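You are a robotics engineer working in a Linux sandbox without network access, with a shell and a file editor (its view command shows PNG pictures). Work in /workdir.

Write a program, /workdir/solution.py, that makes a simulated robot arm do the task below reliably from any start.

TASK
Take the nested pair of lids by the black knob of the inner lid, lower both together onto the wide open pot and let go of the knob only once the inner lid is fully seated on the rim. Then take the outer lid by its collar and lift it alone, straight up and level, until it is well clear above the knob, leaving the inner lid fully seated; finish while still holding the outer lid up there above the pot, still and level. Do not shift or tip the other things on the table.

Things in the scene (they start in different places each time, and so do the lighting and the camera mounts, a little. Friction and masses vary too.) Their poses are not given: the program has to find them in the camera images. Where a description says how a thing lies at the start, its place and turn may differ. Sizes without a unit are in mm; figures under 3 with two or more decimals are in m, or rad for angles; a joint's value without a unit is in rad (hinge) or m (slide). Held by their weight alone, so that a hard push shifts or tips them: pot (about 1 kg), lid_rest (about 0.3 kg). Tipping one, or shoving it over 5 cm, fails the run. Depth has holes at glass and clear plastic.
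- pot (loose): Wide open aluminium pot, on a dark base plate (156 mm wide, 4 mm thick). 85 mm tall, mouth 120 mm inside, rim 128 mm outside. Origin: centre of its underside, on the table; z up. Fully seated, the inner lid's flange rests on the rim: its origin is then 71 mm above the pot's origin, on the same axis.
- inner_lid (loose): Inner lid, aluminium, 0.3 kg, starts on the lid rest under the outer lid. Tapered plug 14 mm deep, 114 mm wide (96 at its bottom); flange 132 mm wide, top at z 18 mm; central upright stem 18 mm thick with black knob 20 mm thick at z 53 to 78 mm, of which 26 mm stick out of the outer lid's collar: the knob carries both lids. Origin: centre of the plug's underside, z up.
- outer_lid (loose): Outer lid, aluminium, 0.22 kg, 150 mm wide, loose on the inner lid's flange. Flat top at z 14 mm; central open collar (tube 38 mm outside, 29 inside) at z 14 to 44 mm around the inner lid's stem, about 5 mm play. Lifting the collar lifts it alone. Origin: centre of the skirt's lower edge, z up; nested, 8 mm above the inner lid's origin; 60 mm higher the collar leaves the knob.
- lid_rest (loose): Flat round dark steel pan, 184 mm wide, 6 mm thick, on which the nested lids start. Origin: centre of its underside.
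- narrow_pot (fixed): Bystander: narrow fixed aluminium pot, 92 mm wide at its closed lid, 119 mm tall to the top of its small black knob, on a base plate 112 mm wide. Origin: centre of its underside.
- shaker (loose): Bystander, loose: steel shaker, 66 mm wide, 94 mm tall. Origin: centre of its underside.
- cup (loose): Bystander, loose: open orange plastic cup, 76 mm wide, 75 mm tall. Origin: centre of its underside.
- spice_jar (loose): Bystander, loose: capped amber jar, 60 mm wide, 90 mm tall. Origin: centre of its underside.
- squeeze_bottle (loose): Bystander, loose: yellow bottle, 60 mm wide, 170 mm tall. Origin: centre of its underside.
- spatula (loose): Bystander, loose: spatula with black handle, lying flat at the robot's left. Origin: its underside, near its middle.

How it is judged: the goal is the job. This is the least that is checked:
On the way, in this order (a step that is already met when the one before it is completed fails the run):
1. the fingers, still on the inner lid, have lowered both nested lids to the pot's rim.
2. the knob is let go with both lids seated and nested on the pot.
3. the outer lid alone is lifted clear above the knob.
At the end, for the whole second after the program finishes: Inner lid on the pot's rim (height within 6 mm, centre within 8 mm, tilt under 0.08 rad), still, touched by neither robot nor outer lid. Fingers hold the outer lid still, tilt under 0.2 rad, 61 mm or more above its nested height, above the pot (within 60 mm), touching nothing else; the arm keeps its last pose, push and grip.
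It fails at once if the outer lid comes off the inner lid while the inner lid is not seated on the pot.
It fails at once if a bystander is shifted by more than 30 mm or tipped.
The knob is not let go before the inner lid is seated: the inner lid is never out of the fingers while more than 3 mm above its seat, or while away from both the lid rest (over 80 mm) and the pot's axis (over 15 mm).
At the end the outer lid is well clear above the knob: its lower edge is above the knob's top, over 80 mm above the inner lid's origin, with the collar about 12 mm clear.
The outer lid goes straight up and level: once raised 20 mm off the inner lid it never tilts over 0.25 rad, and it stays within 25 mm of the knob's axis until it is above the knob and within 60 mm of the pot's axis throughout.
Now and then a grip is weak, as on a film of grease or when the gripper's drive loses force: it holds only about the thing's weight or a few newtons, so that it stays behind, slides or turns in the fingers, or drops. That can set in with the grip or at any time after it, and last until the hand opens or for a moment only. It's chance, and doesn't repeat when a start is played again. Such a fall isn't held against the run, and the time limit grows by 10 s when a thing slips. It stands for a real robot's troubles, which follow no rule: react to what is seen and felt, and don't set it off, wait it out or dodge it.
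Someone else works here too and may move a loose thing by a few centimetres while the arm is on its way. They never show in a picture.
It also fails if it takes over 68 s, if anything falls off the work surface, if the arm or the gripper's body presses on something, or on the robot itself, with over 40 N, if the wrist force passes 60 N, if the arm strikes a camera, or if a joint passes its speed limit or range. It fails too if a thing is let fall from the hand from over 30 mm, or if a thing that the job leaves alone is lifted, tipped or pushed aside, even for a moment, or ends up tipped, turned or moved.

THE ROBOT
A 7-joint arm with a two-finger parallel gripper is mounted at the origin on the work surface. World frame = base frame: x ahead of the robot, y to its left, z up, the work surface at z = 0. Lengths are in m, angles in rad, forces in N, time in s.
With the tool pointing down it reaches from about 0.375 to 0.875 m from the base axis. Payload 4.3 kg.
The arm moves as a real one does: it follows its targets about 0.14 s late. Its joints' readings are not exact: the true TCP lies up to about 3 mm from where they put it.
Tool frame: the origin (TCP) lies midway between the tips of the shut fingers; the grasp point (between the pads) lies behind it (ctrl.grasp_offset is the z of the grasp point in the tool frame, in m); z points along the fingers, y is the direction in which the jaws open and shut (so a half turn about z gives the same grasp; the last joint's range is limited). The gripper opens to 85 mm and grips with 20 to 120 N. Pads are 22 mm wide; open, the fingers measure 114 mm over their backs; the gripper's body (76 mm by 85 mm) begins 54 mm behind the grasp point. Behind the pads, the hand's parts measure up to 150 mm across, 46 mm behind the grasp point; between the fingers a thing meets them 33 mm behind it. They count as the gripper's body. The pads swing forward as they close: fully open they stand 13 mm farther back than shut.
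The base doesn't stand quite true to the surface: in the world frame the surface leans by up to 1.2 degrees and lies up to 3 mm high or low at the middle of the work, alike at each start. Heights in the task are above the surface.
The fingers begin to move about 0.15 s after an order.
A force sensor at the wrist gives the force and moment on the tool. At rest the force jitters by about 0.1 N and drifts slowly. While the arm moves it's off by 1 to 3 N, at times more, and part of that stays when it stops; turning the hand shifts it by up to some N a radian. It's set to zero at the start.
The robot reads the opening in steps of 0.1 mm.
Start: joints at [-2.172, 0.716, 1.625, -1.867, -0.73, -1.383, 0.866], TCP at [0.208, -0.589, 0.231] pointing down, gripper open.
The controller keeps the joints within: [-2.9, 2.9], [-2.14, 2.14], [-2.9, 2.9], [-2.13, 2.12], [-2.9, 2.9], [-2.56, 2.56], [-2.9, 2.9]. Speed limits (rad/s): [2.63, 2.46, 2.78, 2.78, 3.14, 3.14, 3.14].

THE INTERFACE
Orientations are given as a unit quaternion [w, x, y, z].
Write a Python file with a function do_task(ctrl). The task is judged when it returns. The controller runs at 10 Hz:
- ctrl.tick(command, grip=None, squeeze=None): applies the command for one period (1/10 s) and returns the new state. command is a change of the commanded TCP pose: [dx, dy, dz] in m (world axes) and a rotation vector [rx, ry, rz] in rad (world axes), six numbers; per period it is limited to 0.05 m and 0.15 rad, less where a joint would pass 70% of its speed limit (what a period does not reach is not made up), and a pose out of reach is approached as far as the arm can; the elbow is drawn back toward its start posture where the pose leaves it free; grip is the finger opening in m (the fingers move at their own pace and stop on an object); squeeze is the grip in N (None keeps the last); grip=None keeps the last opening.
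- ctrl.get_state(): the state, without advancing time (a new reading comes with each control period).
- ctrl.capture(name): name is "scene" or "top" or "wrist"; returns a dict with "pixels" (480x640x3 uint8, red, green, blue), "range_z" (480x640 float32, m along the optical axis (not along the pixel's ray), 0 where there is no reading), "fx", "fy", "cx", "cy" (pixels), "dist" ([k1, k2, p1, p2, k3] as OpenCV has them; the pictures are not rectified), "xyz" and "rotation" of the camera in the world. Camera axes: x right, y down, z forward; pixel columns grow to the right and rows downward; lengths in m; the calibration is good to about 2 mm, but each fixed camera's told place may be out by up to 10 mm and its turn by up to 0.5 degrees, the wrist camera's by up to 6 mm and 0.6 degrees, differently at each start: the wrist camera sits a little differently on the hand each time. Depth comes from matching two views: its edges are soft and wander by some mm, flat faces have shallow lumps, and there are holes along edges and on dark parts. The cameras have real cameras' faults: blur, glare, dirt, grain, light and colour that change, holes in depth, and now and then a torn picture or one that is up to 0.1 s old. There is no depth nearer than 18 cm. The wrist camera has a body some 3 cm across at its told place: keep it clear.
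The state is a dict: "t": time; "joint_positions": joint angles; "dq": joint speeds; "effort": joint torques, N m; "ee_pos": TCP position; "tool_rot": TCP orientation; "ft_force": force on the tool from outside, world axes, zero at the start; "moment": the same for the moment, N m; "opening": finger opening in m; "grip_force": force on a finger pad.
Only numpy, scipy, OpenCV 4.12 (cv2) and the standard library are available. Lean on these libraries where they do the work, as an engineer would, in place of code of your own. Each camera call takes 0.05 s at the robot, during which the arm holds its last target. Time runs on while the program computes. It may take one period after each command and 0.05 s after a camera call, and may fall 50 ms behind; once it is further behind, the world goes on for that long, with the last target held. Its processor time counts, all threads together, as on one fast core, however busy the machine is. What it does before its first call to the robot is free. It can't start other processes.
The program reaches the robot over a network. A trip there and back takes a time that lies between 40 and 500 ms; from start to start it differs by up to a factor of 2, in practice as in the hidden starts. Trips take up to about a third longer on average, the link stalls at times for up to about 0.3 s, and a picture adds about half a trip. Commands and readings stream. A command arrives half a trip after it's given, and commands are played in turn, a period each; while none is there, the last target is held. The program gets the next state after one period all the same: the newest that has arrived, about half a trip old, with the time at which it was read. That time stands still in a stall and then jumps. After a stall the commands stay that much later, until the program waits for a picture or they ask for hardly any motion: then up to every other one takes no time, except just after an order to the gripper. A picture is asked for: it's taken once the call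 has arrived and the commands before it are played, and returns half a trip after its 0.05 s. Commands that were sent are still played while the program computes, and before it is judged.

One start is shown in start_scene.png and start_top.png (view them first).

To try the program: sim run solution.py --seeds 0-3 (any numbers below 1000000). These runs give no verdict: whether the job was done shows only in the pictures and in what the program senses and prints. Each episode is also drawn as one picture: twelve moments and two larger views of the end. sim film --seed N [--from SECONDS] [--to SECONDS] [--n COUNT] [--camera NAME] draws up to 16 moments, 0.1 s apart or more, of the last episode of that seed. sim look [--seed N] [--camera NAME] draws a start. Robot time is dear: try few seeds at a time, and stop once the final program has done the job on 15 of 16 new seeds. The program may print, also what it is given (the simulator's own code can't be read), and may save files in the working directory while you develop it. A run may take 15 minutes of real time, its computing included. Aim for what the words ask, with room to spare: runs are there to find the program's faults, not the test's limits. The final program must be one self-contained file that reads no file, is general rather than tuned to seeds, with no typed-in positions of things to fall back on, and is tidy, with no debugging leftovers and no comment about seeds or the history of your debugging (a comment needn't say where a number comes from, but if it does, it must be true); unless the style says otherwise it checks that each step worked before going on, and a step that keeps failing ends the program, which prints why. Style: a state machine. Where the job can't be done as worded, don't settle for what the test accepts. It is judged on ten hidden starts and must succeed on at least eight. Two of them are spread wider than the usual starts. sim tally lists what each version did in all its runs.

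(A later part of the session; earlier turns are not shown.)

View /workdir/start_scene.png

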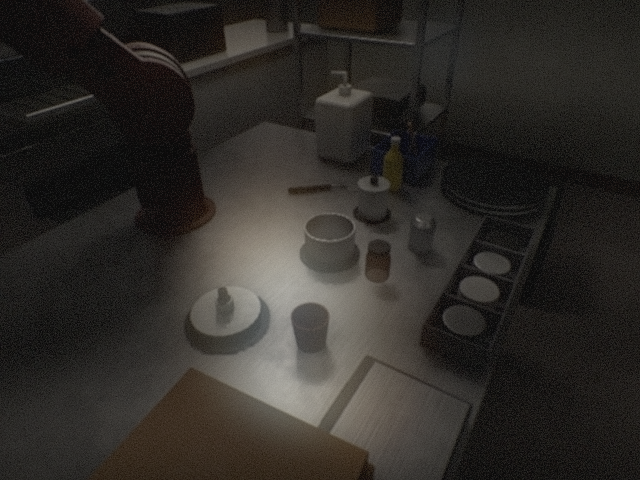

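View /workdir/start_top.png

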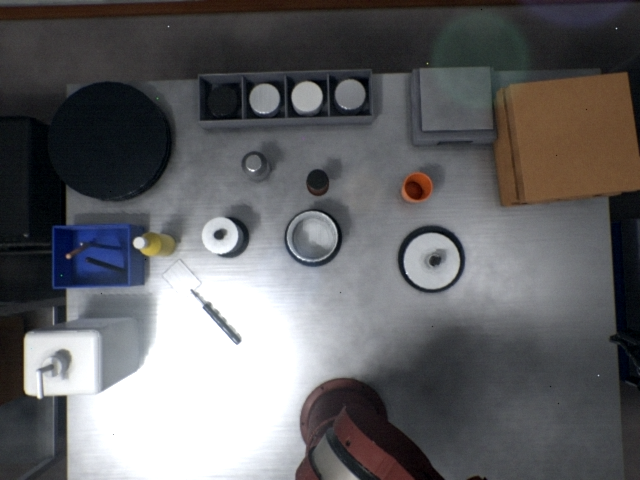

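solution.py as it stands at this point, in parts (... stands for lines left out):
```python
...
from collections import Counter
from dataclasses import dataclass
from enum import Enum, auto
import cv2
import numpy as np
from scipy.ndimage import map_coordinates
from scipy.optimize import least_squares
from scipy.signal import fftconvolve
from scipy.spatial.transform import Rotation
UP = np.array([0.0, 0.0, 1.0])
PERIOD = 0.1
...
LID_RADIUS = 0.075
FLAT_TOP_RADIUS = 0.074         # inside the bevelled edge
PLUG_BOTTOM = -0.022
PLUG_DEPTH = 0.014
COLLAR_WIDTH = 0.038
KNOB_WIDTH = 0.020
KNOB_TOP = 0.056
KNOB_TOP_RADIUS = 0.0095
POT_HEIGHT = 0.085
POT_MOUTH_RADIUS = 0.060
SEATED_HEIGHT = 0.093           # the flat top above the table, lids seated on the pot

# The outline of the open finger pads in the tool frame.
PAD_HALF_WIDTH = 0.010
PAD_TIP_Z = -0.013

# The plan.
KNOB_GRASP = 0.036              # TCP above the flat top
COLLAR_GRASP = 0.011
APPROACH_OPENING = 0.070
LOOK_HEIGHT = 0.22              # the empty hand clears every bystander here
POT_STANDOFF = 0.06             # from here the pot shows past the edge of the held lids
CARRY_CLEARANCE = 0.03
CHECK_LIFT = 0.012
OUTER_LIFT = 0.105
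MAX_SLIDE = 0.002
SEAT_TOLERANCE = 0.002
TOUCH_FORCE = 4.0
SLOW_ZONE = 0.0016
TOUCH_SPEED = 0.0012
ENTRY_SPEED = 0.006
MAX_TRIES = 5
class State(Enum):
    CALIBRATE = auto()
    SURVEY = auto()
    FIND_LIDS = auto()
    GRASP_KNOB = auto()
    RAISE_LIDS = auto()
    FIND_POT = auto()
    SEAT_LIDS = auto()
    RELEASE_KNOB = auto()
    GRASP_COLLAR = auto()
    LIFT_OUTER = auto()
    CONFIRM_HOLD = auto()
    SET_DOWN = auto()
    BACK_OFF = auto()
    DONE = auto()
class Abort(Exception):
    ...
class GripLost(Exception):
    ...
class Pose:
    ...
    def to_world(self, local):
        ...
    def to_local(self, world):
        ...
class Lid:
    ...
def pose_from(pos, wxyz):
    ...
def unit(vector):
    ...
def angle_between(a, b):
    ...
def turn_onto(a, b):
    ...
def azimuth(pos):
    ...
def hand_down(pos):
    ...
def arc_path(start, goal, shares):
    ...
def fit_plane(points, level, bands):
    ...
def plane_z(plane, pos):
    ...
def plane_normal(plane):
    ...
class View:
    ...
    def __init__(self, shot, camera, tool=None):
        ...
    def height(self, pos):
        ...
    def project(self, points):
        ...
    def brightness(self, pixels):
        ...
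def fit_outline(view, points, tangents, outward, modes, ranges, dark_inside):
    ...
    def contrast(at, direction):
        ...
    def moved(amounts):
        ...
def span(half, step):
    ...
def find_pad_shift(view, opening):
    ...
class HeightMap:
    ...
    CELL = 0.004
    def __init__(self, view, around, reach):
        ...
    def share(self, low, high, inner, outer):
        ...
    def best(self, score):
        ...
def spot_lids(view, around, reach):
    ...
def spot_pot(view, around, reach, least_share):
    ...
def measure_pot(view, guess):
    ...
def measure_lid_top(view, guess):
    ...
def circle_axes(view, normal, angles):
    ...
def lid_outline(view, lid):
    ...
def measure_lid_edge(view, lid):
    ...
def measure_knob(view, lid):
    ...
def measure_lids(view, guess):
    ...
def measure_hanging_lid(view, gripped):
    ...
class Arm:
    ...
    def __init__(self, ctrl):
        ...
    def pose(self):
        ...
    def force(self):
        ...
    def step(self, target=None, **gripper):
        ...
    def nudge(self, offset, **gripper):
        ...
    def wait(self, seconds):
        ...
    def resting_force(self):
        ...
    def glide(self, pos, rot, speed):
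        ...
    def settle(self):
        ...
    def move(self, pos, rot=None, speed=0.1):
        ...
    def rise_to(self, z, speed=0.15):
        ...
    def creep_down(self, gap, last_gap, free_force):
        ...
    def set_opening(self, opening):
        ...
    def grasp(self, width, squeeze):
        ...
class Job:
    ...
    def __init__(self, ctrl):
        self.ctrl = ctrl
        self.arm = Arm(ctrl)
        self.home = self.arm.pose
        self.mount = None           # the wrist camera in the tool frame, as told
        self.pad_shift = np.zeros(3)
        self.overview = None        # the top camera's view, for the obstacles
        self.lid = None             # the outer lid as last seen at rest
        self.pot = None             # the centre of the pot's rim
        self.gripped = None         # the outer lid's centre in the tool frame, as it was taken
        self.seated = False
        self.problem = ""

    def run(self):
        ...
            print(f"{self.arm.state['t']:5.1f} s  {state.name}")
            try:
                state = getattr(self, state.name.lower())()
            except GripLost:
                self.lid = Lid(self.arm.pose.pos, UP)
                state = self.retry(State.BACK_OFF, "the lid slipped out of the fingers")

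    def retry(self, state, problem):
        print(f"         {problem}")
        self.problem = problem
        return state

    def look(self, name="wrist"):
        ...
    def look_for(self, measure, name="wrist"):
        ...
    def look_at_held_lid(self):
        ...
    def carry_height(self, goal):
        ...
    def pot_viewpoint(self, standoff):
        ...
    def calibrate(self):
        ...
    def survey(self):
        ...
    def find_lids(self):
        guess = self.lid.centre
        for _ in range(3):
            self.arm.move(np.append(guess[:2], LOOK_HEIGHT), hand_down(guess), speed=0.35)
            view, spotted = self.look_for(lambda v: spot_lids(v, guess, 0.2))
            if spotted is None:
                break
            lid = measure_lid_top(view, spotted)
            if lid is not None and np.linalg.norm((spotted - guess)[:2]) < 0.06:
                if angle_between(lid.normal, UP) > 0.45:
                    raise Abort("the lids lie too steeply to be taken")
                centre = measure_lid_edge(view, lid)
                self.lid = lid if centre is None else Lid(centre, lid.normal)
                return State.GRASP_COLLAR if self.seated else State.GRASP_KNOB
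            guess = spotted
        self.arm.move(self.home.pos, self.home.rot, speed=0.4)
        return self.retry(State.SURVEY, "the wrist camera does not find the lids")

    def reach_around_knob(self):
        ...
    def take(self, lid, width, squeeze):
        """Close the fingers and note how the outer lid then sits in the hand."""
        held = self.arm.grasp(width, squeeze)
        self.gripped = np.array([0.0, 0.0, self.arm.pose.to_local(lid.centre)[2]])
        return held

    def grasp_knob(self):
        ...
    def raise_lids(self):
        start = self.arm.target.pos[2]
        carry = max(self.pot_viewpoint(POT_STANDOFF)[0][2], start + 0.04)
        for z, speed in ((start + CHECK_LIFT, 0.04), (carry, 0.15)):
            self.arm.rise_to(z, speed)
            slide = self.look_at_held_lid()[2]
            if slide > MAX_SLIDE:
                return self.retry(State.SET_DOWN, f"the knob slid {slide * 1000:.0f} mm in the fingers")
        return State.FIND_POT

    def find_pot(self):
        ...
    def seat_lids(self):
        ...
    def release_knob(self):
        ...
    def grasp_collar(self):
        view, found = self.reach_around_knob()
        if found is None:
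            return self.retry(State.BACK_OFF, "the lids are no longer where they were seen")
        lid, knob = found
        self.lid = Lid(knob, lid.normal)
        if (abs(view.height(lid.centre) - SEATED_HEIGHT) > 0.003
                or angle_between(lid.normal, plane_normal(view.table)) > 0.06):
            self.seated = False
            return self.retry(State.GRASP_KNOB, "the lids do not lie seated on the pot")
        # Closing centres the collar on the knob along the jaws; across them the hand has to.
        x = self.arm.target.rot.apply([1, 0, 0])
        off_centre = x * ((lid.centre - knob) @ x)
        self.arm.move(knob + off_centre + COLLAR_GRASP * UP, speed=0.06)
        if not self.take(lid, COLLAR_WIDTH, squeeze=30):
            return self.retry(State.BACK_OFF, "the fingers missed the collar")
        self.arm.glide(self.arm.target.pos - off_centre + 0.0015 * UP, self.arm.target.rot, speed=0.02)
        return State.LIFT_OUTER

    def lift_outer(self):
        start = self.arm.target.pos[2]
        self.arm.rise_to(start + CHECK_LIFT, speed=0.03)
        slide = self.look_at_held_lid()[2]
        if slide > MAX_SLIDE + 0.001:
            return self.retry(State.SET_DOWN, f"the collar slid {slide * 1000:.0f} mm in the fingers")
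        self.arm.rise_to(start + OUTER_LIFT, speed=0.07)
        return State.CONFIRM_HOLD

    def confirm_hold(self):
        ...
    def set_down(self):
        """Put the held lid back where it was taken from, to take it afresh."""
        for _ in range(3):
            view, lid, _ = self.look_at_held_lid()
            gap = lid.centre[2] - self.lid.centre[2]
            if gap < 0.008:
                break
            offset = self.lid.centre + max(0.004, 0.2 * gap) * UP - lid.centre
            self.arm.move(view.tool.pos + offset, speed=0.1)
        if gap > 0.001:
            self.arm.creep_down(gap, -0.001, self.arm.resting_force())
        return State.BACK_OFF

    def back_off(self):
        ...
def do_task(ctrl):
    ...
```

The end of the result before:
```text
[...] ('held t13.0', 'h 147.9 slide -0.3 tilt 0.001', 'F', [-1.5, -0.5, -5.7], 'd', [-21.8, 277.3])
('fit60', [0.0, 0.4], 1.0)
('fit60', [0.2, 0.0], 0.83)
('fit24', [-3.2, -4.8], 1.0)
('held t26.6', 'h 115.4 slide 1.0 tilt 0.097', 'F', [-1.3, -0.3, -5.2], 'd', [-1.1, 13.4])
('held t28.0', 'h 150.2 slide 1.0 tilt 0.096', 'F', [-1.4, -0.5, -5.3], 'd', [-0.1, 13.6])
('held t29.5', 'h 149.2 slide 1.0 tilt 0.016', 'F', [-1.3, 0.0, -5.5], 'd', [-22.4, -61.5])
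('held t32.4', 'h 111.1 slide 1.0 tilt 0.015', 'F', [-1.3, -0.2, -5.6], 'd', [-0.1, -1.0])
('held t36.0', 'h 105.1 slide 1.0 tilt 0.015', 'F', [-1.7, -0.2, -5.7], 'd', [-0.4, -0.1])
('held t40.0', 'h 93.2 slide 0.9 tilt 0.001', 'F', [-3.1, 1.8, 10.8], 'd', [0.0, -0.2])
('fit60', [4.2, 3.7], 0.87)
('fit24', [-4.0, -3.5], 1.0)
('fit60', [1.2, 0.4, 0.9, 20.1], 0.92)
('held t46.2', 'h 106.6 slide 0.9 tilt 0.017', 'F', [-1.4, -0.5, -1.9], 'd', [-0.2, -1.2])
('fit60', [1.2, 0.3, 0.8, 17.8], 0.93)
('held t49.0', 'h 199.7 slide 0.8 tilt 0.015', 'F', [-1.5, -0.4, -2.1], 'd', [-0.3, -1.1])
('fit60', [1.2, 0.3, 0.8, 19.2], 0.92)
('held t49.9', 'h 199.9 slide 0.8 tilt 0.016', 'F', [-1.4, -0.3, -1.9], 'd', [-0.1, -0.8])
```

```bash
cd /workdir; python3 - <<'E'
s=open('solution.py').read()
def rep(a,b):
    global s
    assert s.count(a)==1,a
    s=s.replace(a,b)
rep('''self.arm.resting_force())
        return State.BACK_OFF
''','''self.arm.resting_force())
        self.arm.set_opening(APPROACH_OPENING)
        return self.grasp_state
''')
rep("                return State.GRASP_COLLAR if self.seated else State.GRASP_KNOB\n","                return self.grasp_state\n")
rep('''    def retry(self''','''    @property
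    def grasp_state(self):
        return State.GRASP_COLLAR if self.seated else State.GRASP_KNOB

    def retry(self''')
rep('''        self.seated = False
        self.problem''','''        self.empty_force = None     # the wrist force just before the fingers closed
        self.seated = False
        self.problem''')
rep('''        held = self.arm.grasp(width, squeeze)
''','''        self.empty_force = self.arm.force
        held = self.arm.grasp(width, squeeze)
''')
rep('''mm in the fingers")
        self.arm.rise_to(start + OUTER_LIFT''','''mm in the fingers")
        if self.empty_force[2] - self.arm.resting_force()[2] > ONE_LID_MAX_WEIGHT:
            return self.retry(State.SET_DOWN, "the inner lid came up with the outer one")
        self.arm.rise_to(start + OUTER_LIFT''')
rep("\n# The outline of the open","ONE_LID_MAX_WEIGHT = 4.0        # the outer lid weighs about 2.2 N, the pair 5.1 N\n\n# The outline of the open")
open('solution.py','w').write(s)
E
sed -n '/^class Job/,$p' solution.py; python3 -m pyflakes solution.py 2>&1 | head
cat solution.py rec.py inj.py > injA.py; echo "PLAN+=[['raise_lids',1,.022,None],['lift_outer',1,.041,None]]" >> injA.py; rm run_*; sim run injA.py --seeds 13
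```

```text
class Job:
    """Each state is the method of the same name. It checks its work and returns the next state."""

    def __init__(self, ctrl):
        self.ctrl = ctrl
        self.arm = Arm(ctrl)
        self.home = self.arm.pose
        self.mount = None           # the wrist camera in the tool frame, as told
        self.pad_shift = np.zeros(3)
        self.overview = None        # the top camera's view, for the obstacles
        self.lid = None             # the outer lid as last seen at rest
        self.pot = None             # the centre of the pot's rim
        self.gripped = None         # the outer lid's centre in the tool frame, as it was taken
        self.empty_force = None     # the wrist force just before the fingers closed
        self.seated = False
        self.problem = ""

    def run(self):
        state, tries = State.CALIBRATE, Counter()
        while state is not State.DONE:
            tries[state] += 1
            if tries[state] > MAX_TRIES:
                raise Abort(f"{state.name} was tried {MAX_TRIES} times; last problem: {self.problem}")
            print(f"{self.arm.state['t']:5.1f} s  {state.name}")
            try:
                state = getattr(self, state.name.lower())()
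            except GripLost:
                self.lid = Lid(self.arm.pose.pos, UP)
                state = self.retry(State.BACK_OFF, "the lid slipped out of the fingers")

    @property
    def grasp_state(self):
        return State.GRASP_COLLAR if self.seated else State.GRASP_KNOB

    def retry(self, state, problem):
        print(f"         {problem}")
        self.problem = problem
        return state

    def look(self, name="wrist"):
        for _ in range(3):
            shot = self.ctrl.capture(name)
            camera, tool = pose_from(shot["xyz"], shot["rotation"]), None
            if name == "wrist":
                if self.mount is None:
                    self.mount = Pose(self.home.to_local(camera.pos), self.home.rot.inv() * camera.rot)
                rot = camera.rot * self.mount.rot.inv()
                tool = Pose(camera.pos - rot.apply(self.mount.pos), rot)
                camera = Pose(camera.pos - rot.apply(self.pad_shift), camera.rot)
            view = View(shot, camera, tool)
            if view.table is not None:
                return view
        raise Abort(f"the {name} camera does not see the table")

    def look_for(self, measure, name="wrist"):
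        """A view and what `measure` makes of it, with a second picture if the first fails."""
        for _ in range(2):
            view = self.look(name)
            found = measure(view)
            if found is not None:
                break
        return view, found

    def look_at_held_lid(self):
        """A view, the lid in the hand, and how far it has slid since it was taken."""
        if self.seated:
            view, lid = self.look_for(lambda v: measure_hanging_lid(v, self.gripped))
        else:
            view, lid = self.look_for(lambda v: measure_lid_top(v, v.tool.to_world(self.gripped)))
        if lid is None:
            self.arm.wait(0.3)
            return view, Lid(view.tool.to_world(self.gripped), view.tool.rot.apply(-UP)), 0.0
        return view, lid, view.tool.to_local(lid.centre)[2] - self.gripped[2]

    def carry_height(self, goal):
        """The TCP height at which the held lids clear all that stands along the way."""
        points = self.overview.points
        points = points[self.overview.height(points) > POT_HEIGHT]
        path = arc_path(self.arm.target.pos, goal, np.linspace(0, 1, 15))
        path = np.vstack([path, arc_path(goal, self.pot, [0.5, 1.0])])
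        apart = np.linalg.norm(points[:, None, :2] - path[:, :2], axis=-1).min(axis=1)
        heights = self.overview.height(points[apart < LID_RADIUS + 0.04])
        tallest = heights[heights < LOOK_HEIGHT].max(initial=POT_HEIGHT + 0.01)
        return tallest + CARRY_CLEARANCE + KNOB_GRASP - PLUG_BOTTOM

    def pot_viewpoint(self, standoff):
        rot = hand_down(self.pot)
        pos = self.pot - rot.apply([standoff, 0, 0])
        pos[2] = self.carry_height(pos)
        return pos, rot

    def calibrate(self):
        _, shift = self.look_for(lambda v: find_pad_shift(v, self.arm.state["opening"]))
        if shift is None:
            self.arm.move(self.arm.target.pos + [0.02, 0.04, 0.0])
            return self.retry(State.CALIBRATE, "the finger pads do not stand out against the table")
        self.pad_shift = shift
        return State.SURVEY

    def survey(self):
        middle_of_reach, reach = np.array([0.55, 0.0]), 0.5
        lids = pot = None
        for name in ("top", "scene"):
            view = self.look(name)
            if name == "top":
                self.overview = view
            lids = spot_lids(view, middle_of_reach, reach) if lids is None else lids
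            pot = spot_pot(view, middle_of_reach, reach, 0.45) if pot is None else pot
            if lids is not None and pot is not None:
                break
        self.pot = self.pot if pot is None else pot
        if lids is None or self.pot is None:
            return self.retry(State.SURVEY, "the fixed cameras do not show both the lids and the pot")
        self.lid = Lid(lids, UP)
        return State.FIND_LIDS

    def find_lids(self):
        guess = self.lid.centre
        for _ in range(3):
            self.arm.move(np.append(guess[:2], LOOK_HEIGHT), hand_down(guess), speed=0.35)
            view, spotted = self.look_for(lambda v: spot_lids(v, guess, 0.2))
            if spotted is None:
                break
            lid = measure_lid_top(view, spotted)
            if lid is not None and np.linalg.norm((spotted - guess)[:2]) < 0.06:
                if angle_between(lid.normal, UP) > 0.45:
                    raise Abort("the lids lie too steeply to be taken")
                centre = measure_lid_edge(view, lid)
                self.lid = lid if centre is None else Lid(centre, lid.normal)
                return self.grasp_state
            guess = spotted
        self.arm.move(self.home.pos, self.home.rot, speed=0.4)
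        return self.retry(State.SURVEY, "the wrist camera does not find the lids")

    def reach_around_knob(self):
        """Bring the open fingers down beside the knob, and measure the lids from there."""
        normal = self.lid.normal if angle_between(self.lid.normal, UP) > 0.035 else UP
        rot = turn_onto(UP, normal) * hand_down(self.lid.centre)
        pos = self.lid.centre + KNOB_GRASP * normal
        distance = np.linalg.norm(pos - self.arm.target.pos)
        if distance > 0.03:
            self.arm.step(grip=APPROACH_OPENING)
            self.arm.move(pos + 0.03 * normal, rot, speed=0.2)
        if distance > 0.005:
            self.arm.move(pos, rot, speed=0.1)
        return self.look_for(lambda v: measure_lids(v, self.lid.centre))

    def take(self, lid, width, squeeze):
        """Close the fingers and note how the outer lid then sits in the hand."""
        self.empty_force = self.arm.force
        held = self.arm.grasp(width, squeeze)
        self.gripped = np.array([0.0, 0.0, self.arm.pose.to_local(lid.centre)[2]])
        return held

    def grasp_knob(self):
        _, found = self.reach_around_knob()
        if found is None:
            return self.retry(State.BACK_OFF, "the lids are no longer where they were seen")
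        lid, knob = found
        self.lid = Lid(knob, lid.normal)
        self.arm.glide(knob - self.arm.target.rot.apply(KNOB_GRASP * UP), self.arm.target.rot, speed=0.04)
        if not self.take(lid, KNOB_WIDTH, squeeze=40):
            return self.retry(State.BACK_OFF, "the fingers missed the knob")
        return State.RAISE_LIDS

    def raise_lids(self):
        start = self.arm.target.pos[2]
        carry = max(self.pot_viewpoint(POT_STANDOFF)[0][2], start + 0.04)
        for z, speed in ((start + CHECK_LIFT, 0.04), (carry, 0.15)):
            self.arm.rise_to(z, speed)
            slide = self.look_at_held_lid()[2]
            if slide > MAX_SLIDE:
                return self.retry(State.SET_DOWN, f"the knob slid {slide * 1000:.0f} mm in the fingers")
        return State.FIND_POT

    def find_pot(self):
        standoff = POT_STANDOFF
        for _ in range(4):
            pos, rot = self.pot_viewpoint(standoff)
            if pos[2] > self.arm.target.pos[2] + 0.005:
                self.arm.rise_to(pos[2])
            pos[2] = self.arm.target.pos[2]
            self.arm.move(pos, rot, speed=0.25)
            view, spotted = self.look_for(lambda v: spot_pot(v, self.pot, 0.09, 0.15))
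            if spotted is None:
                standoff += 0.035
                continue
            pot = measure_pot(view, spotted)
            self.pot, standoff = spotted if pot is None else pot, POT_STANDOFF
            if pot is not None and np.linalg.norm(view.tool.to_local(pot)[:2] - [standoff, 0]) < 0.02:
                return State.SEAT_LIDS
        return self.retry(State.FIND_POT, "the wrist camera does not find the pot")

    def seat_lids(self):
        """Lower in stages, measuring the gap to the seat before each."""
        arm, aim = self.arm, self.pot[:2].copy()
        free_force = None
        for _ in range(12):
            view, lid, _ = self.look_at_held_lid()
            gap = view.height(lid.centre) - SEATED_HEIGHT
            tilt = angle_between(lid.normal, plane_normal(view.table))

            if gap > PLUG_DEPTH + 0.012:
                rot = turn_onto(lid.normal, UP) * view.tool.rot if tilt > 0.04 else arm.target.rot
                arm.glide(np.append(aim, arm.target.pos[2]), rot, speed=0.15)
                arm.move(np.append(aim, view.tool.pos[2] - gap + PLUG_DEPTH + 0.004), speed=0.1)
                continue

            force = arm.resting_force()
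            free_force = force if free_force is None else free_force
            push = force - free_force
            if push[2] > TOUCH_FORCE:
                if abs(gap) < SEAT_TOLERANCE and tilt < 0.05:
                    self.lid = lid
                    return State.RELEASE_KNOB
                if gap > PLUG_DEPTH - 0.003 or np.linalg.norm(push[:2]) < 2.0:
                    break
                # The tapered plug is on the rim, which pushes it toward the middle.
                sidestep = np.append(0.0015 * unit(push[:2]), 0.0005)
                arm.nudge(sidestep)
                arm.wait(0.3)
            elif gap > PLUG_DEPTH:
                arm.nudge(np.append(aim - view.tool.pos[:2], 0.0))
                arm.creep_down(gap, PLUG_DEPTH - SLOW_ZONE, free_force)
            elif gap > -0.003:
                arm.creep_down(gap, -0.004, free_force)
            else:
                break
        arm.rise_to(self.pot_viewpoint(POT_STANDOFF)[0][2])
        return self.retry(State.FIND_POT, f"the lids stopped {gap * 1000:.0f} mm above their seat")

    def release_knob(self):
        self.arm.set_opening(APPROACH_OPENING)
        self.seated = True
        return State.GRASP_COLLAR

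    def grasp_collar(self):
        view, found = self.reach_around_knob()
        if found is None:
            return self.retry(State.BACK_OFF, "the lids are no longer where they were seen")
        lid, knob = found
        self.lid = Lid(knob, lid.normal)
        if (abs(view.height(lid.centre) - SEATED_HEIGHT) > 0.003
                or angle_between(lid.normal, plane_normal(view.table)) > 0.06):
            self.seated = False
            return self.retry(State.GRASP_KNOB, "the lids do not lie seated on the pot")
        # Closing centres the collar on the knob along the jaws; across them the hand has to.
        x = self.arm.target.rot.apply([1, 0, 0])
        off_centre = x * ((lid.centre - knob) @ x)
        self.arm.move(knob + off_centre + COLLAR_GRASP * UP, speed=0.06)
        if not self.take(lid, COLLAR_WIDTH, squeeze=30):
            return self.retry(State.BACK_OFF, "the fingers missed the collar")
        self.arm.glide(self.arm.target.pos - off_centre + 0.0015 * UP, self.arm.target.rot, speed=0.02)
        return State.LIFT_OUTER

    def lift_outer(self):
        start = self.arm.target.pos[2]
        self.arm.rise_to(start + CHECK_LIFT, speed=0.03)
        slide = self.look_at_held_lid()[2]
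        if slide > MAX_SLIDE + 0.001:
            return self.retry(State.SET_DOWN, f"the collar slid {slide * 1000:.0f} mm in the fingers")
        if self.empty_force[2] - self.arm.resting_force()[2] > ONE_LID_MAX_WEIGHT:
            return self.retry(State.SET_DOWN, "the inner lid came up with the outer one")
        self.arm.rise_to(start + OUTER_LIFT, speed=0.07)
        return State.CONFIRM_HOLD

    def confirm_hold(self):
        before = self.look_at_held_lid()[2]
        self.arm.wait(0.6)
        _, lid, slide = self.look_at_held_lid()
        self.arm.wait(0.2)
        if slide - before > 0.001 or slide > 0.009 or angle_between(lid.normal, UP) > 0.12:
            return self.retry(State.SET_DOWN, "the outer lid does not hang still and level")
        return State.DONE

    def set_down(self):
        """Put the held lid back where it was taken from, to take it afresh."""
        for _ in range(3):
            view, lid, _ = self.look_at_held_lid()
            gap = lid.centre[2] - self.lid.centre[2]
            if gap < 0.008:
                break
            offset = self.lid.centre + max(0.004, 0.2 * gap) * UP - lid.centre
            self.arm.move(view.tool.pos + offset, speed=0.1)
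        if gap > 0.001:
            self.arm.creep_down(gap, -0.001, self.arm.resting_force())
        self.arm.set_opening(APPROACH_OPENING)
        return self.grasp_state

    def back_off(self):
        """Open, and go up to where the lids can be looked for again."""
        self.arm.set_opening(APPROACH_OPENING)
        self.arm.rise_to(max(LOOK_HEIGHT, self.arm.target.pos[2]), speed=0.2)
        return State.FIND_LIDS


def do_task(ctrl):
    try:
        Job(ctrl).run()
        print("Done: the inner lid is seated and the outer lid is held above it.")
    except Abort as reason:
        print(f"Giving up: {reason}.")
seed 13: ran (53.47 s, 0.75 s of it while the program computed)
  peaks (forces smoothed over 0.04 s; joint_speed as a share of its limit): {'wrist_N': 23.8, 'joint_speed': 0.51}; upsets: ['pot was moved 32 mm at 2.3 s']
  printed:
    run_1799219171902_27487
      0.0 s  CALIBRATE
      0.0 s  SURVEY
      0.0 s  FIND_LIDS
      5.0 s  GRASP_KNOB
     10.0 s  RAISE_LIDS
       INJECT raise_lids 10.0
             the knob slid 13 mm in the fingers
     11.1 s  SET_DOWN
     12.3 s  GRASP_KNOB
     15.2 s  RAISE_LIDS
     18.4 s  FIND_POT
     24.4 s  SEAT_LIDS
     36.2 s  RELEASE_KNOB
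     36.9 s  GRASP_COLLAR
     39.9 s  LIFT_OUTER
       INJECT lift_outer 39.9
             the collar slid 16 mm in the fingers
     41.1 s  SET_DOWN
     42.4 s  GRASP_COLLAR
     46.3 s  LIFT_OUTER
     50.5 s  CONFIRM_HOLD
    Done: the inner lid is seated and the outer lid is held above it.
seed 13 drawn, picture: /workdir/pics/film_19_13.png
1 run
```

```bash
cd /workdir; python3 - <<'E'
s=open('solution.py').read()
def rep(a,b):
    global s
    assert s.count(a)==1,a
    s=s.replace(a,b)
rep('''            force = arm.resting_force()
            free_force = force if free_force is None else free_force
            push = force - free_force
''','')
rep('''plane_normal(view.table))

            if gap > PLUG_DEPTH + 0.012:''','''plane_normal(view.table))
            force = arm.resting_force()
            if free_force is None or gap > PLUG_DEPTH + 0.003:
                free_force = force
            push = force - free_force

            if gap > PLUG_DEPTH + 0.012:''')
rep('''                continue

            if push[2] > TOUCH_FORCE:''','''            elif push[2] > TOUCH_FORCE:''')
rep('''                sidestep = np.append(0.0015 * unit(push[:2]), 0.0005)
                arm.nudge(sidestep)
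''','''                arm.nudge(np.append(0.0015 * unit(push[:2]), 0.0005))
''')
rep("arm, aim = self.arm, self.pot[:2].copy()","arm, aim = self.arm, self.pot[:2]")
rep("        if distance > 0.005:\n","        if distance > 0.005 or (rot * self.arm.target.rot.inv()).magnitude() > 0.03:\n")
rep('def look_for(self, measure, name="wrist"):\n        """A view','def look_for(self, measure):\n        """A wrist view')
rep('''            view = self.look(name)
            found''','''            view = self.look()
            found''')
open('solution.py','w').write(s)
E
rm run_*; sim run solution.py --seeds 100-107 | grep -vE '^ +[0-9.]+ s  (CALIB|SURVEY)'
```

```text
seed 100: ran (37.59 s, 0.19 s of it while the program computed)
  peaks (forces smoothed over 0.04 s; joint_speed as a share of its limit): {'wrist_N': 23.76, 'joint_speed': 0.5}
  printed:
      0.0 s  FIND_LIDS
      4.1 s  GRASP_KNOB
      9.0 s  RAISE_LIDS
     12.5 s  FIND_POT
     16.0 s  SEAT_LIDS
     27.1 s  RELEASE_KNOB
     27.8 s  GRASP_COLLAR
     30.8 s  LIFT_OUTER
     34.8 s  CONFIRM_HOLD
    Done: the inner lid is seated and the outer lid is held above it.
seed 101: ran (39.76 s, 0.33 s of it while the program computed)
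  peaks (forces smoothed over 0.04 s; joint_speed as a share of its limit): {'wrist_N': 18.26, 'joint_speed': 0.64}
  printed:
      0.0 s  FIND_LIDS
      5.2 s  GRASP_KNOB
     10.8 s  RAISE_LIDS
     14.1 s  FIND_POT
     17.6 s  SEAT_LIDS
     29.1 s  RELEASE_KNOB
     29.8 s  GRASP_COLLAR
     33.0 s  LIFT_OUTER
     37.0 s  CONFIRM_HOLD
    Done: the inner lid is seated and the outer lid is held above it.
seed 102: ran (41.04 s, 0.23 s of it while the program computed)
  peaks (forces smoothed over 0.04 s; joint_speed as a share of its limit): {'wrist_N': 25.97, 'joint_speed': 0.54}; upsets: ['pot was moved 26 mm at 2.3 s']
  printed:
      0.0 s  FIND_LIDS
      4.1 s  GRASP_KNOB
      9.1 s  RAISE_LIDS
     14.9 s  FIND_POT
     19.6 s  SEAT_LIDS
     30.9 s  RELEASE_KNOB
     31.5 s  GRASP_COLLAR
     34.5 s  LIFT_OUTER
     38.4 s  CONFIRM_HOLD
    Done: the inner lid is seated and the outer lid is held above it.
seed 103: ran (37.5 s, 0.27 s of it while the program computed)
  peaks (forces smoothed over 0.04 s; joint_speed as a share of its limit): {'wrist_N': 23.51, 'joint_speed': 0.22}; upsets: ['pot was moved 18 mm at 14.2 s']
  printed:
      0.0 s  FIND_LIDS
      4.4 s  GRASP_KNOB
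      9.7 s  RAISE_LIDS
     12.8 s  FIND_POT
     16.3 s  SEAT_LIDS
     27.4 s  RELEASE_KNOB
     28.0 s  GRASP_COLLAR
     30.9 s  LIFT_OUTER
     34.9 s  CONFIRM_HOLD
    Done: the inner lid is seated and the outer lid is held above it.
seed 104: ran (36.51 s, 0.06 s of it while the program computed)
  peaks (forces smoothed over 0.04 s; joint_speed as a share of its limit): {'wrist_N': 21.45, 'joint_speed': 0.47}
  printed:
      0.0 s  FIND_LIDS
      4.5 s  GRASP_KNOB
      9.2 s  RAISE_LIDS
     12.1 s  FIND_POT
     15.2 s  SEAT_LIDS
     25.8 s  RELEASE_KNOB
     26.4 s  GRASP_COLLAR
     29.3 s  LIFT_OUTER
     33.9 s  CONFIRM_HOLD
    Done: the inner lid is seated and the outer lid is held above it.
seed 105: ran (51.53 s, 0.17 s of it while the program computed)
  peaks (forces smoothed over 0.04 s; joint_speed as a share of its limit): {'wrist_N': 22.76, 'joint_speed': 0.25}; upsets: ['pot was moved 29 mm at 21.0 s']
  printed:
      0.0 s  FIND_LIDS
      3.8 s  GRASP_KNOB
      8.7 s  RAISE_LIDS
     12.5 s  FIND_POT
     18.4 s  SEAT_LIDS
             the lids stopped 14 mm above their seat
     25.9 s  FIND_POT
     30.0 s  SEAT_LIDS
     41.2 s  RELEASE_KNOB
     41.8 s  GRASP_COLLAR
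     44.9 s  LIFT_OUTER
     48.8 s  CONFIRM_HOLD
    Done: the inner lid is seated and the outer lid is held above it.
seed 106: ran (36.07 s, 0.07 s of it while the program computed)
  peaks (forces smoothed over 0.04 s; joint_speed as a share of its limit): {'wrist_N': 25.23, 'joint_speed': 0.6}
  printed:
      0.0 s  FIND_LIDS
      4.5 s  GRASP_KNOB
      9.5 s  RAISE_LIDS
     12.4 s  FIND_POT
     14.8 s  SEAT_LIDS
     25.8 s  RELEASE_KNOB
     26.4 s  GRASP_COLLAR
     29.5 s  LIFT_OUTER
     33.4 s  CONFIRM_HOLD
    Done: the inner lid is seated and the outer lid is held above it.
seed 107: ran (39.09 s, 0.16 s of it while the program computed)
  peaks (forces smoothed over 0.04 s; joint_speed as a share of its limit): {'wrist_N': 22.36, 'joint_speed': 0.36}
  printed:
      0.0 s  FIND_LIDS
      4.9 s  GRASP_KNOB
     10.5 s  RAISE_LIDS
     13.5 s  FIND_POT
     17.7 s  SEAT_LIDS
     28.6 s  RELEASE_KNOB
     29.2 s  GRASP_COLLAR
     32.3 s  LIFT_OUTER
     36.3 s  CONFIRM_HOLD
    Done: the inner lid is seated and the outer lid is held above it.
seed 100 drawn, picture: /workdir/pics/film_27_100.png
seed 101 drawn, picture: /workdir/pics/film_27_101.png
seed 102 drawn, picture: /workdir/pics/film_27_102.png
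seed 103 drawn, picture: /workdir/pics/film_27_103.png
seed 104 drawn, picture: /workdir/pics/film_27_104.png
seed 105 drawn, picture: /workdir/pics/film_27_105.png
seed 106 drawn, picture: /workdir/pics/film_27_106.png
seed 107 drawn, picture: /workdir/pics/film_27_107.png
8 run
```

```bash
cd /workdir; sim run solution.py --seeds 108-115 | grep -vE '^ +[0-9.]+ s  (CALIB|SURVEY)'
python3 - <<'E'
import cv2,numpy as np,glob
T=[]
for s in range(100,116):
    i=cv2.imread(glob.glob(f'pics/film_*_{s}.png')[0]); a=i[0:225,0:300]; b=i[450:675,900:1200]
    t=cv2.resize(np.hstack([a[50:200,70:270],b[50:200,70:270]]),None,fx=1.25,fy=1.25); w=cv2.resize(i[675:,:],(500,188))
    t=np.vstack([t,w]); cv2.putText(t,str(s),(5,20),0,.7,(0,255,255),2); T.append(t)
cv2.imwrite('a.png',np.vstack([np.hstack(T[k:k+4]) for k in range(0,16,4)]))
E
```

View /workdir/a.png

```text
seed 108: ran (38.93 s, 0.1 s of it while the program computed)
  peaks (forces smoothed over 0.04 s; joint_speed as a share of its limit): {'wrist_N': 20.68, 'joint_speed': 0.56}; upsets: ['pot was moved 27 mm at 2.2 s']
  printed:
      0.0 s  FIND_LIDS
      4.6 s  GRASP_KNOB
      9.5 s  RAISE_LIDS
     12.9 s  FIND_POT
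     17.4 s  SEAT_LIDS
     28.6 s  RELEASE_KNOB
     29.2 s  GRASP_COLLAR
     32.3 s  LIFT_OUTER
     36.2 s  CONFIRM_HOLD
    Done: the inner lid is seated and the outer lid is held above it.
seed 109: ran (36.58 s, 0.15 s of it while the program computed)
  peaks (forces smoothed over 0.04 s; joint_speed as a share of its limit): {'wrist_N': 20.51, 'joint_speed': 0.62}
  printed:
      0.0 s  FIND_LIDS
      5.1 s  GRASP_KNOB
      9.9 s  RAISE_LIDS
     13.1 s  FIND_POT
     15.3 s  SEAT_LIDS
     26.5 s  RELEASE_KNOB
     27.1 s  GRASP_COLLAR
     30.1 s  LIFT_OUTER
     34.0 s  CONFIRM_HOLD
    Done: the inner lid is seated and the outer lid is held above it.
seed 110: ran (35.83 s, 0.14 s of it while the program computed)
  peaks (forces smoothed over 0.04 s; joint_speed as a share of its limit): {'wrist_N': 22.85, 'joint_speed': 0.39}
  printed:
      0.0 s  FIND_LIDS
      4.6 s  GRASP_KNOB
      9.3 s  RAISE_LIDS
     12.3 s  FIND_POT
     14.7 s  SEAT_LIDS
     25.5 s  RELEASE_KNOB
     26.1 s  GRASP_COLLAR
     29.3 s  LIFT_OUTER
     33.3 s  CONFIRM_HOLD
    Done: the inner lid is seated and the outer lid is held above it.
seed 111: ran (38.62 s, 0.18 s of it while the program computed)
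  peaks (forces smoothed over 0.04 s; joint_speed as a share of its limit): {'wrist_N': 19.84, 'joint_speed': 0.51}
  printed:
      0.0 s  FIND_LIDS
      4.3 s  GRASP_KNOB
      9.6 s  RAISE_LIDS
     12.6 s  FIND_POT
     15.4 s  SEAT_LIDS
     27.7 s  RELEASE_KNOB
     28.4 s  GRASP_COLLAR
     31.7 s  LIFT_OUTER
     35.8 s  CONFIRM_HOLD
    Done: the inner lid is seated and the outer lid is held above it.
seed 112: ran (36.33 s, 0.22 s of it while the program computed)
  peaks (forces smoothed over 0.04 s; joint_speed as a share of its limit): {'wrist_N': 12.62, 'joint_speed': 0.64}
  printed:
      0.0 s  FIND_LIDS
      5.0 s  GRASP_KNOB
      9.7 s  RAISE_LIDS
     12.6 s  FIND_POT
     14.9 s  SEAT_LIDS
     26.2 s  RELEASE_KNOB
     26.9 s  GRASP_COLLAR
     29.7 s  LIFT_OUTER
     33.7 s  CONFIRM_HOLD
    Done: the inner lid is seated and the outer lid is held above it.
seed 113: ran (34.95 s, 0.09 s of it while the program computed)
  peaks (forces smoothed over 0.04 s; joint_speed as a share of its limit): {'wrist_N': 27.26, 'joint_speed': 0.41}
  printed:
      0.0 s  FIND_LIDS
      3.7 s  GRASP_KNOB
      8.7 s  RAISE_LIDS
     11.7 s  FIND_POT
     14.3 s  SEAT_LIDS
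     24.9 s  RELEASE_KNOB
     25.5 s  GRASP_COLLAR
     28.4 s  LIFT_OUTER
     32.3 s  CONFIRM_HOLD
    Done: the inner lid is seated and the outer lid is held above it.
seed 114: ran (36.47 s, 0.07 s of it while the program computed)
  peaks (forces smoothed over 0.04 s; joint_speed as a share of its limit): {'wrist_N': 23.28, 'joint_speed': 0.26}
  printed:
      0.0 s  FIND_LIDS
      3.6 s  GRASP_KNOB
      8.6 s  RAISE_LIDS
     11.8 s  FIND_POT
     14.8 s  SEAT_LIDS
     26.0 s  RELEASE_KNOB
     26.7 s  GRASP_COLLAR
     29.7 s  LIFT_OUTER
     33.8 s  CONFIRM_HOLD
    Done: the inner lid is seated and the outer lid is held above it.
seed 115: ran (36.55 s, 0.19 s of it while the program computed)
  peaks (forces smoothed over 0.04 s; joint_speed as a share of its limit): {'wrist_N': 28.88, 'joint_speed': 0.55}
  printed:
      0.0 s  FIND_LIDS
      4.1 s  GRASP_KNOB
      9.4 s  RAISE_LIDS
     12.5 s  FIND_POT
     14.4 s  SEAT_LIDS
     25.9 s  RELEASE_KNOB
     26.6 s  GRASP_COLLAR
     29.7 s  LIFT_OUTER
     33.7 s  CONFIRM_HOLD
    Done: the inner lid is seated and the outer lid is held above it.
seed 108 drawn, picture: /workdir/pics/film_35_108.png
seed 109 drawn, picture: /workdir/pics/film_35_109.png
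seed 110 drawn, picture: /workdir/pics/film_35_110.png
seed 111 drawn, picture: /workdir/pics/film_35_111.png
seed 112 drawn, picture: /workdir/pics/film_35_112.png
seed 113 drawn, picture: /workdir/pics/film_35_113.png
seed 114 drawn, picture: /workdir/pics/film_35_114.png
seed 115 drawn, picture: /workdir/pics/film_35_115.png
8 run
```

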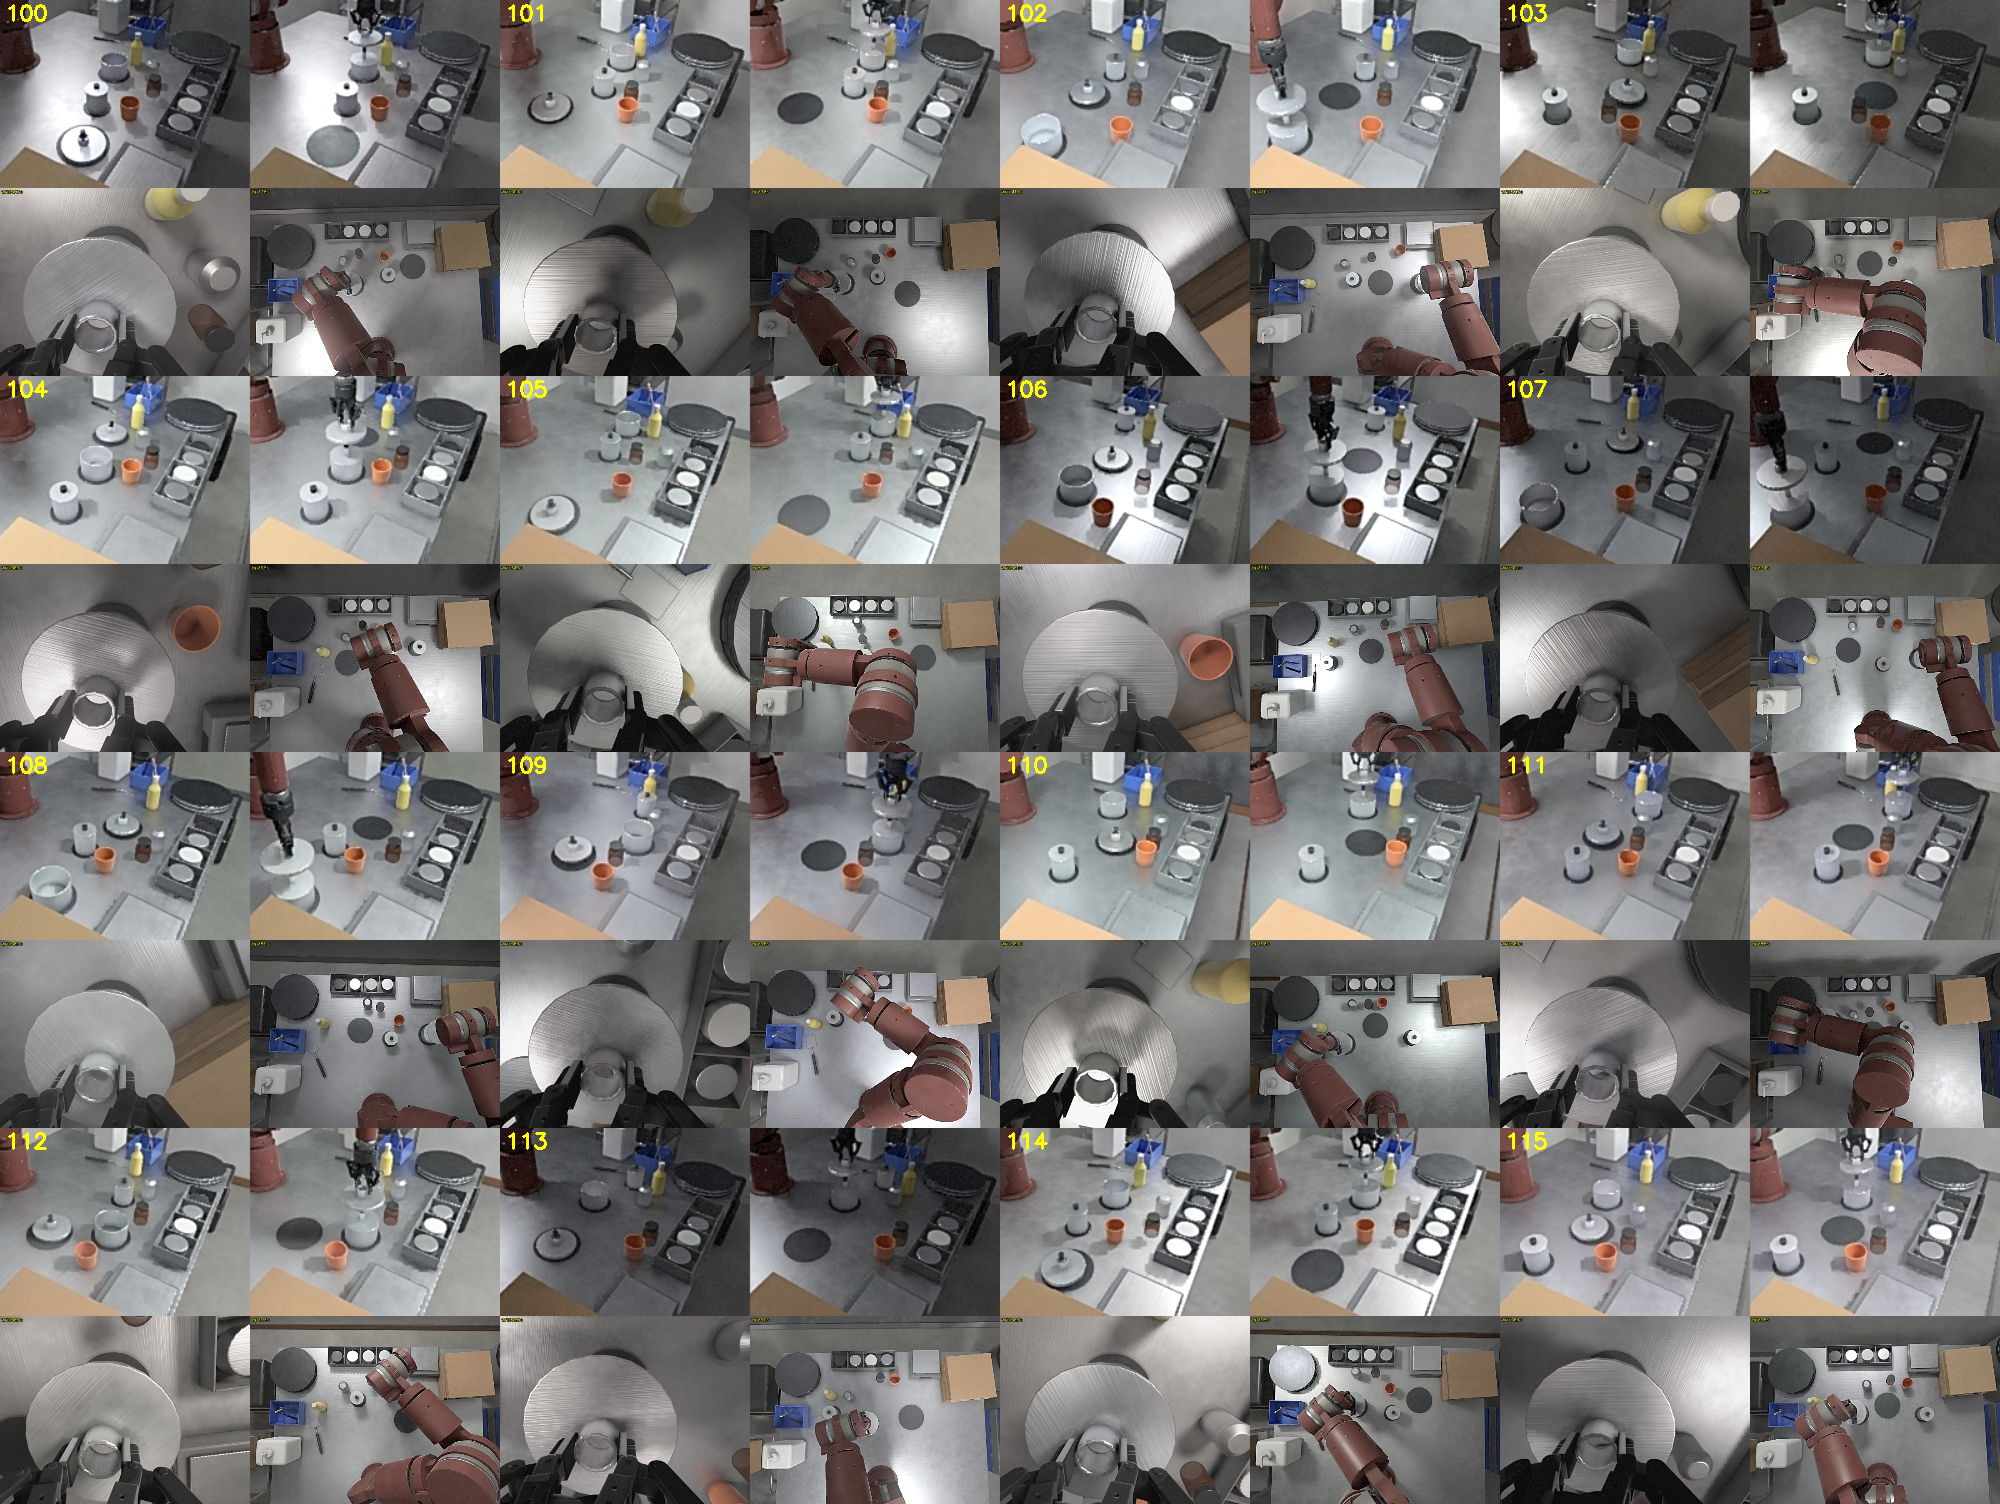

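```bash
cd /workdir; rm -rf a.png b.png dev.py f2.py fcal.py inj*.py lg.py lib.py off*.py probe.py rec.py v.py __pycache__; ls; sim tally; grep -niE 'seed|debug|open\(' solution.py
```

```text
pics
solution.py
start_scene.png
start_top.png
version 1, probe.py: 1 runs, on seeds 0; peak wrist force 0 N, highest fall 0 mm, largest shift of a thing to be left alone 0 mm
version 2, probe.py: 2 runs, on seeds 1-2; peak wrist force 60 N, highest fall 0 mm, largest shift of a thing to be left alone 0 mm
version 3, probe.py: 2 runs, on seeds 2-3; peak wrist force 62 N, highest fall 1 mm, largest shift of a thing to be left alone 0 mm
version 4, dev.py: 2 runs, on seeds 1-2; peak wrist force 26 N, highest fall 0 mm, largest shift of a thing to be left alone 0 mm
version 5, dev.py: 6 runs, on seeds 4-9; peak wrist force 31 N, highest fall 0 mm, largest shift of a thing to be left alone 0 mm
version 6, injA.py: 1 runs, on seeds 10; peak wrist force 26 N, highest fall 0 mm, largest shift of a thing to be left alone 0 mm
version 7, injB.py: 1 runs, on seeds 11; peak wrist force 22 N, highest fall 104 mm, largest shift of a thing to be left alone 0 mm
version 8, injC.py: 1 runs, on seeds 12; peak wrist force 24 N, highest fall 80 mm, largest shift of a thing to be left alone 0 mm
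version 9, injD.py: 1 runs, on seeds 5; peak wrist force 25 N, highest fall 0 mm, largest shift of a thing to be left alone 0 mm
version 10, injB.py: 1 runs, on seeds 7; peak wrist force 23 N, highest fall 26 mm, largest shift of a thing to be left alone 0 mm
version 11, injA.py: 1 runs, on seeds 13; peak wrist force 24 N, highest fall 0 mm, largest shift of a thing to be left alone 0 mm
version 12, solution.py as it stands: 16 runs, on seeds 100-115; peak wrist force 29 N, highest fall 0 mm, largest shift of a thing to be left alone 0 mm
```

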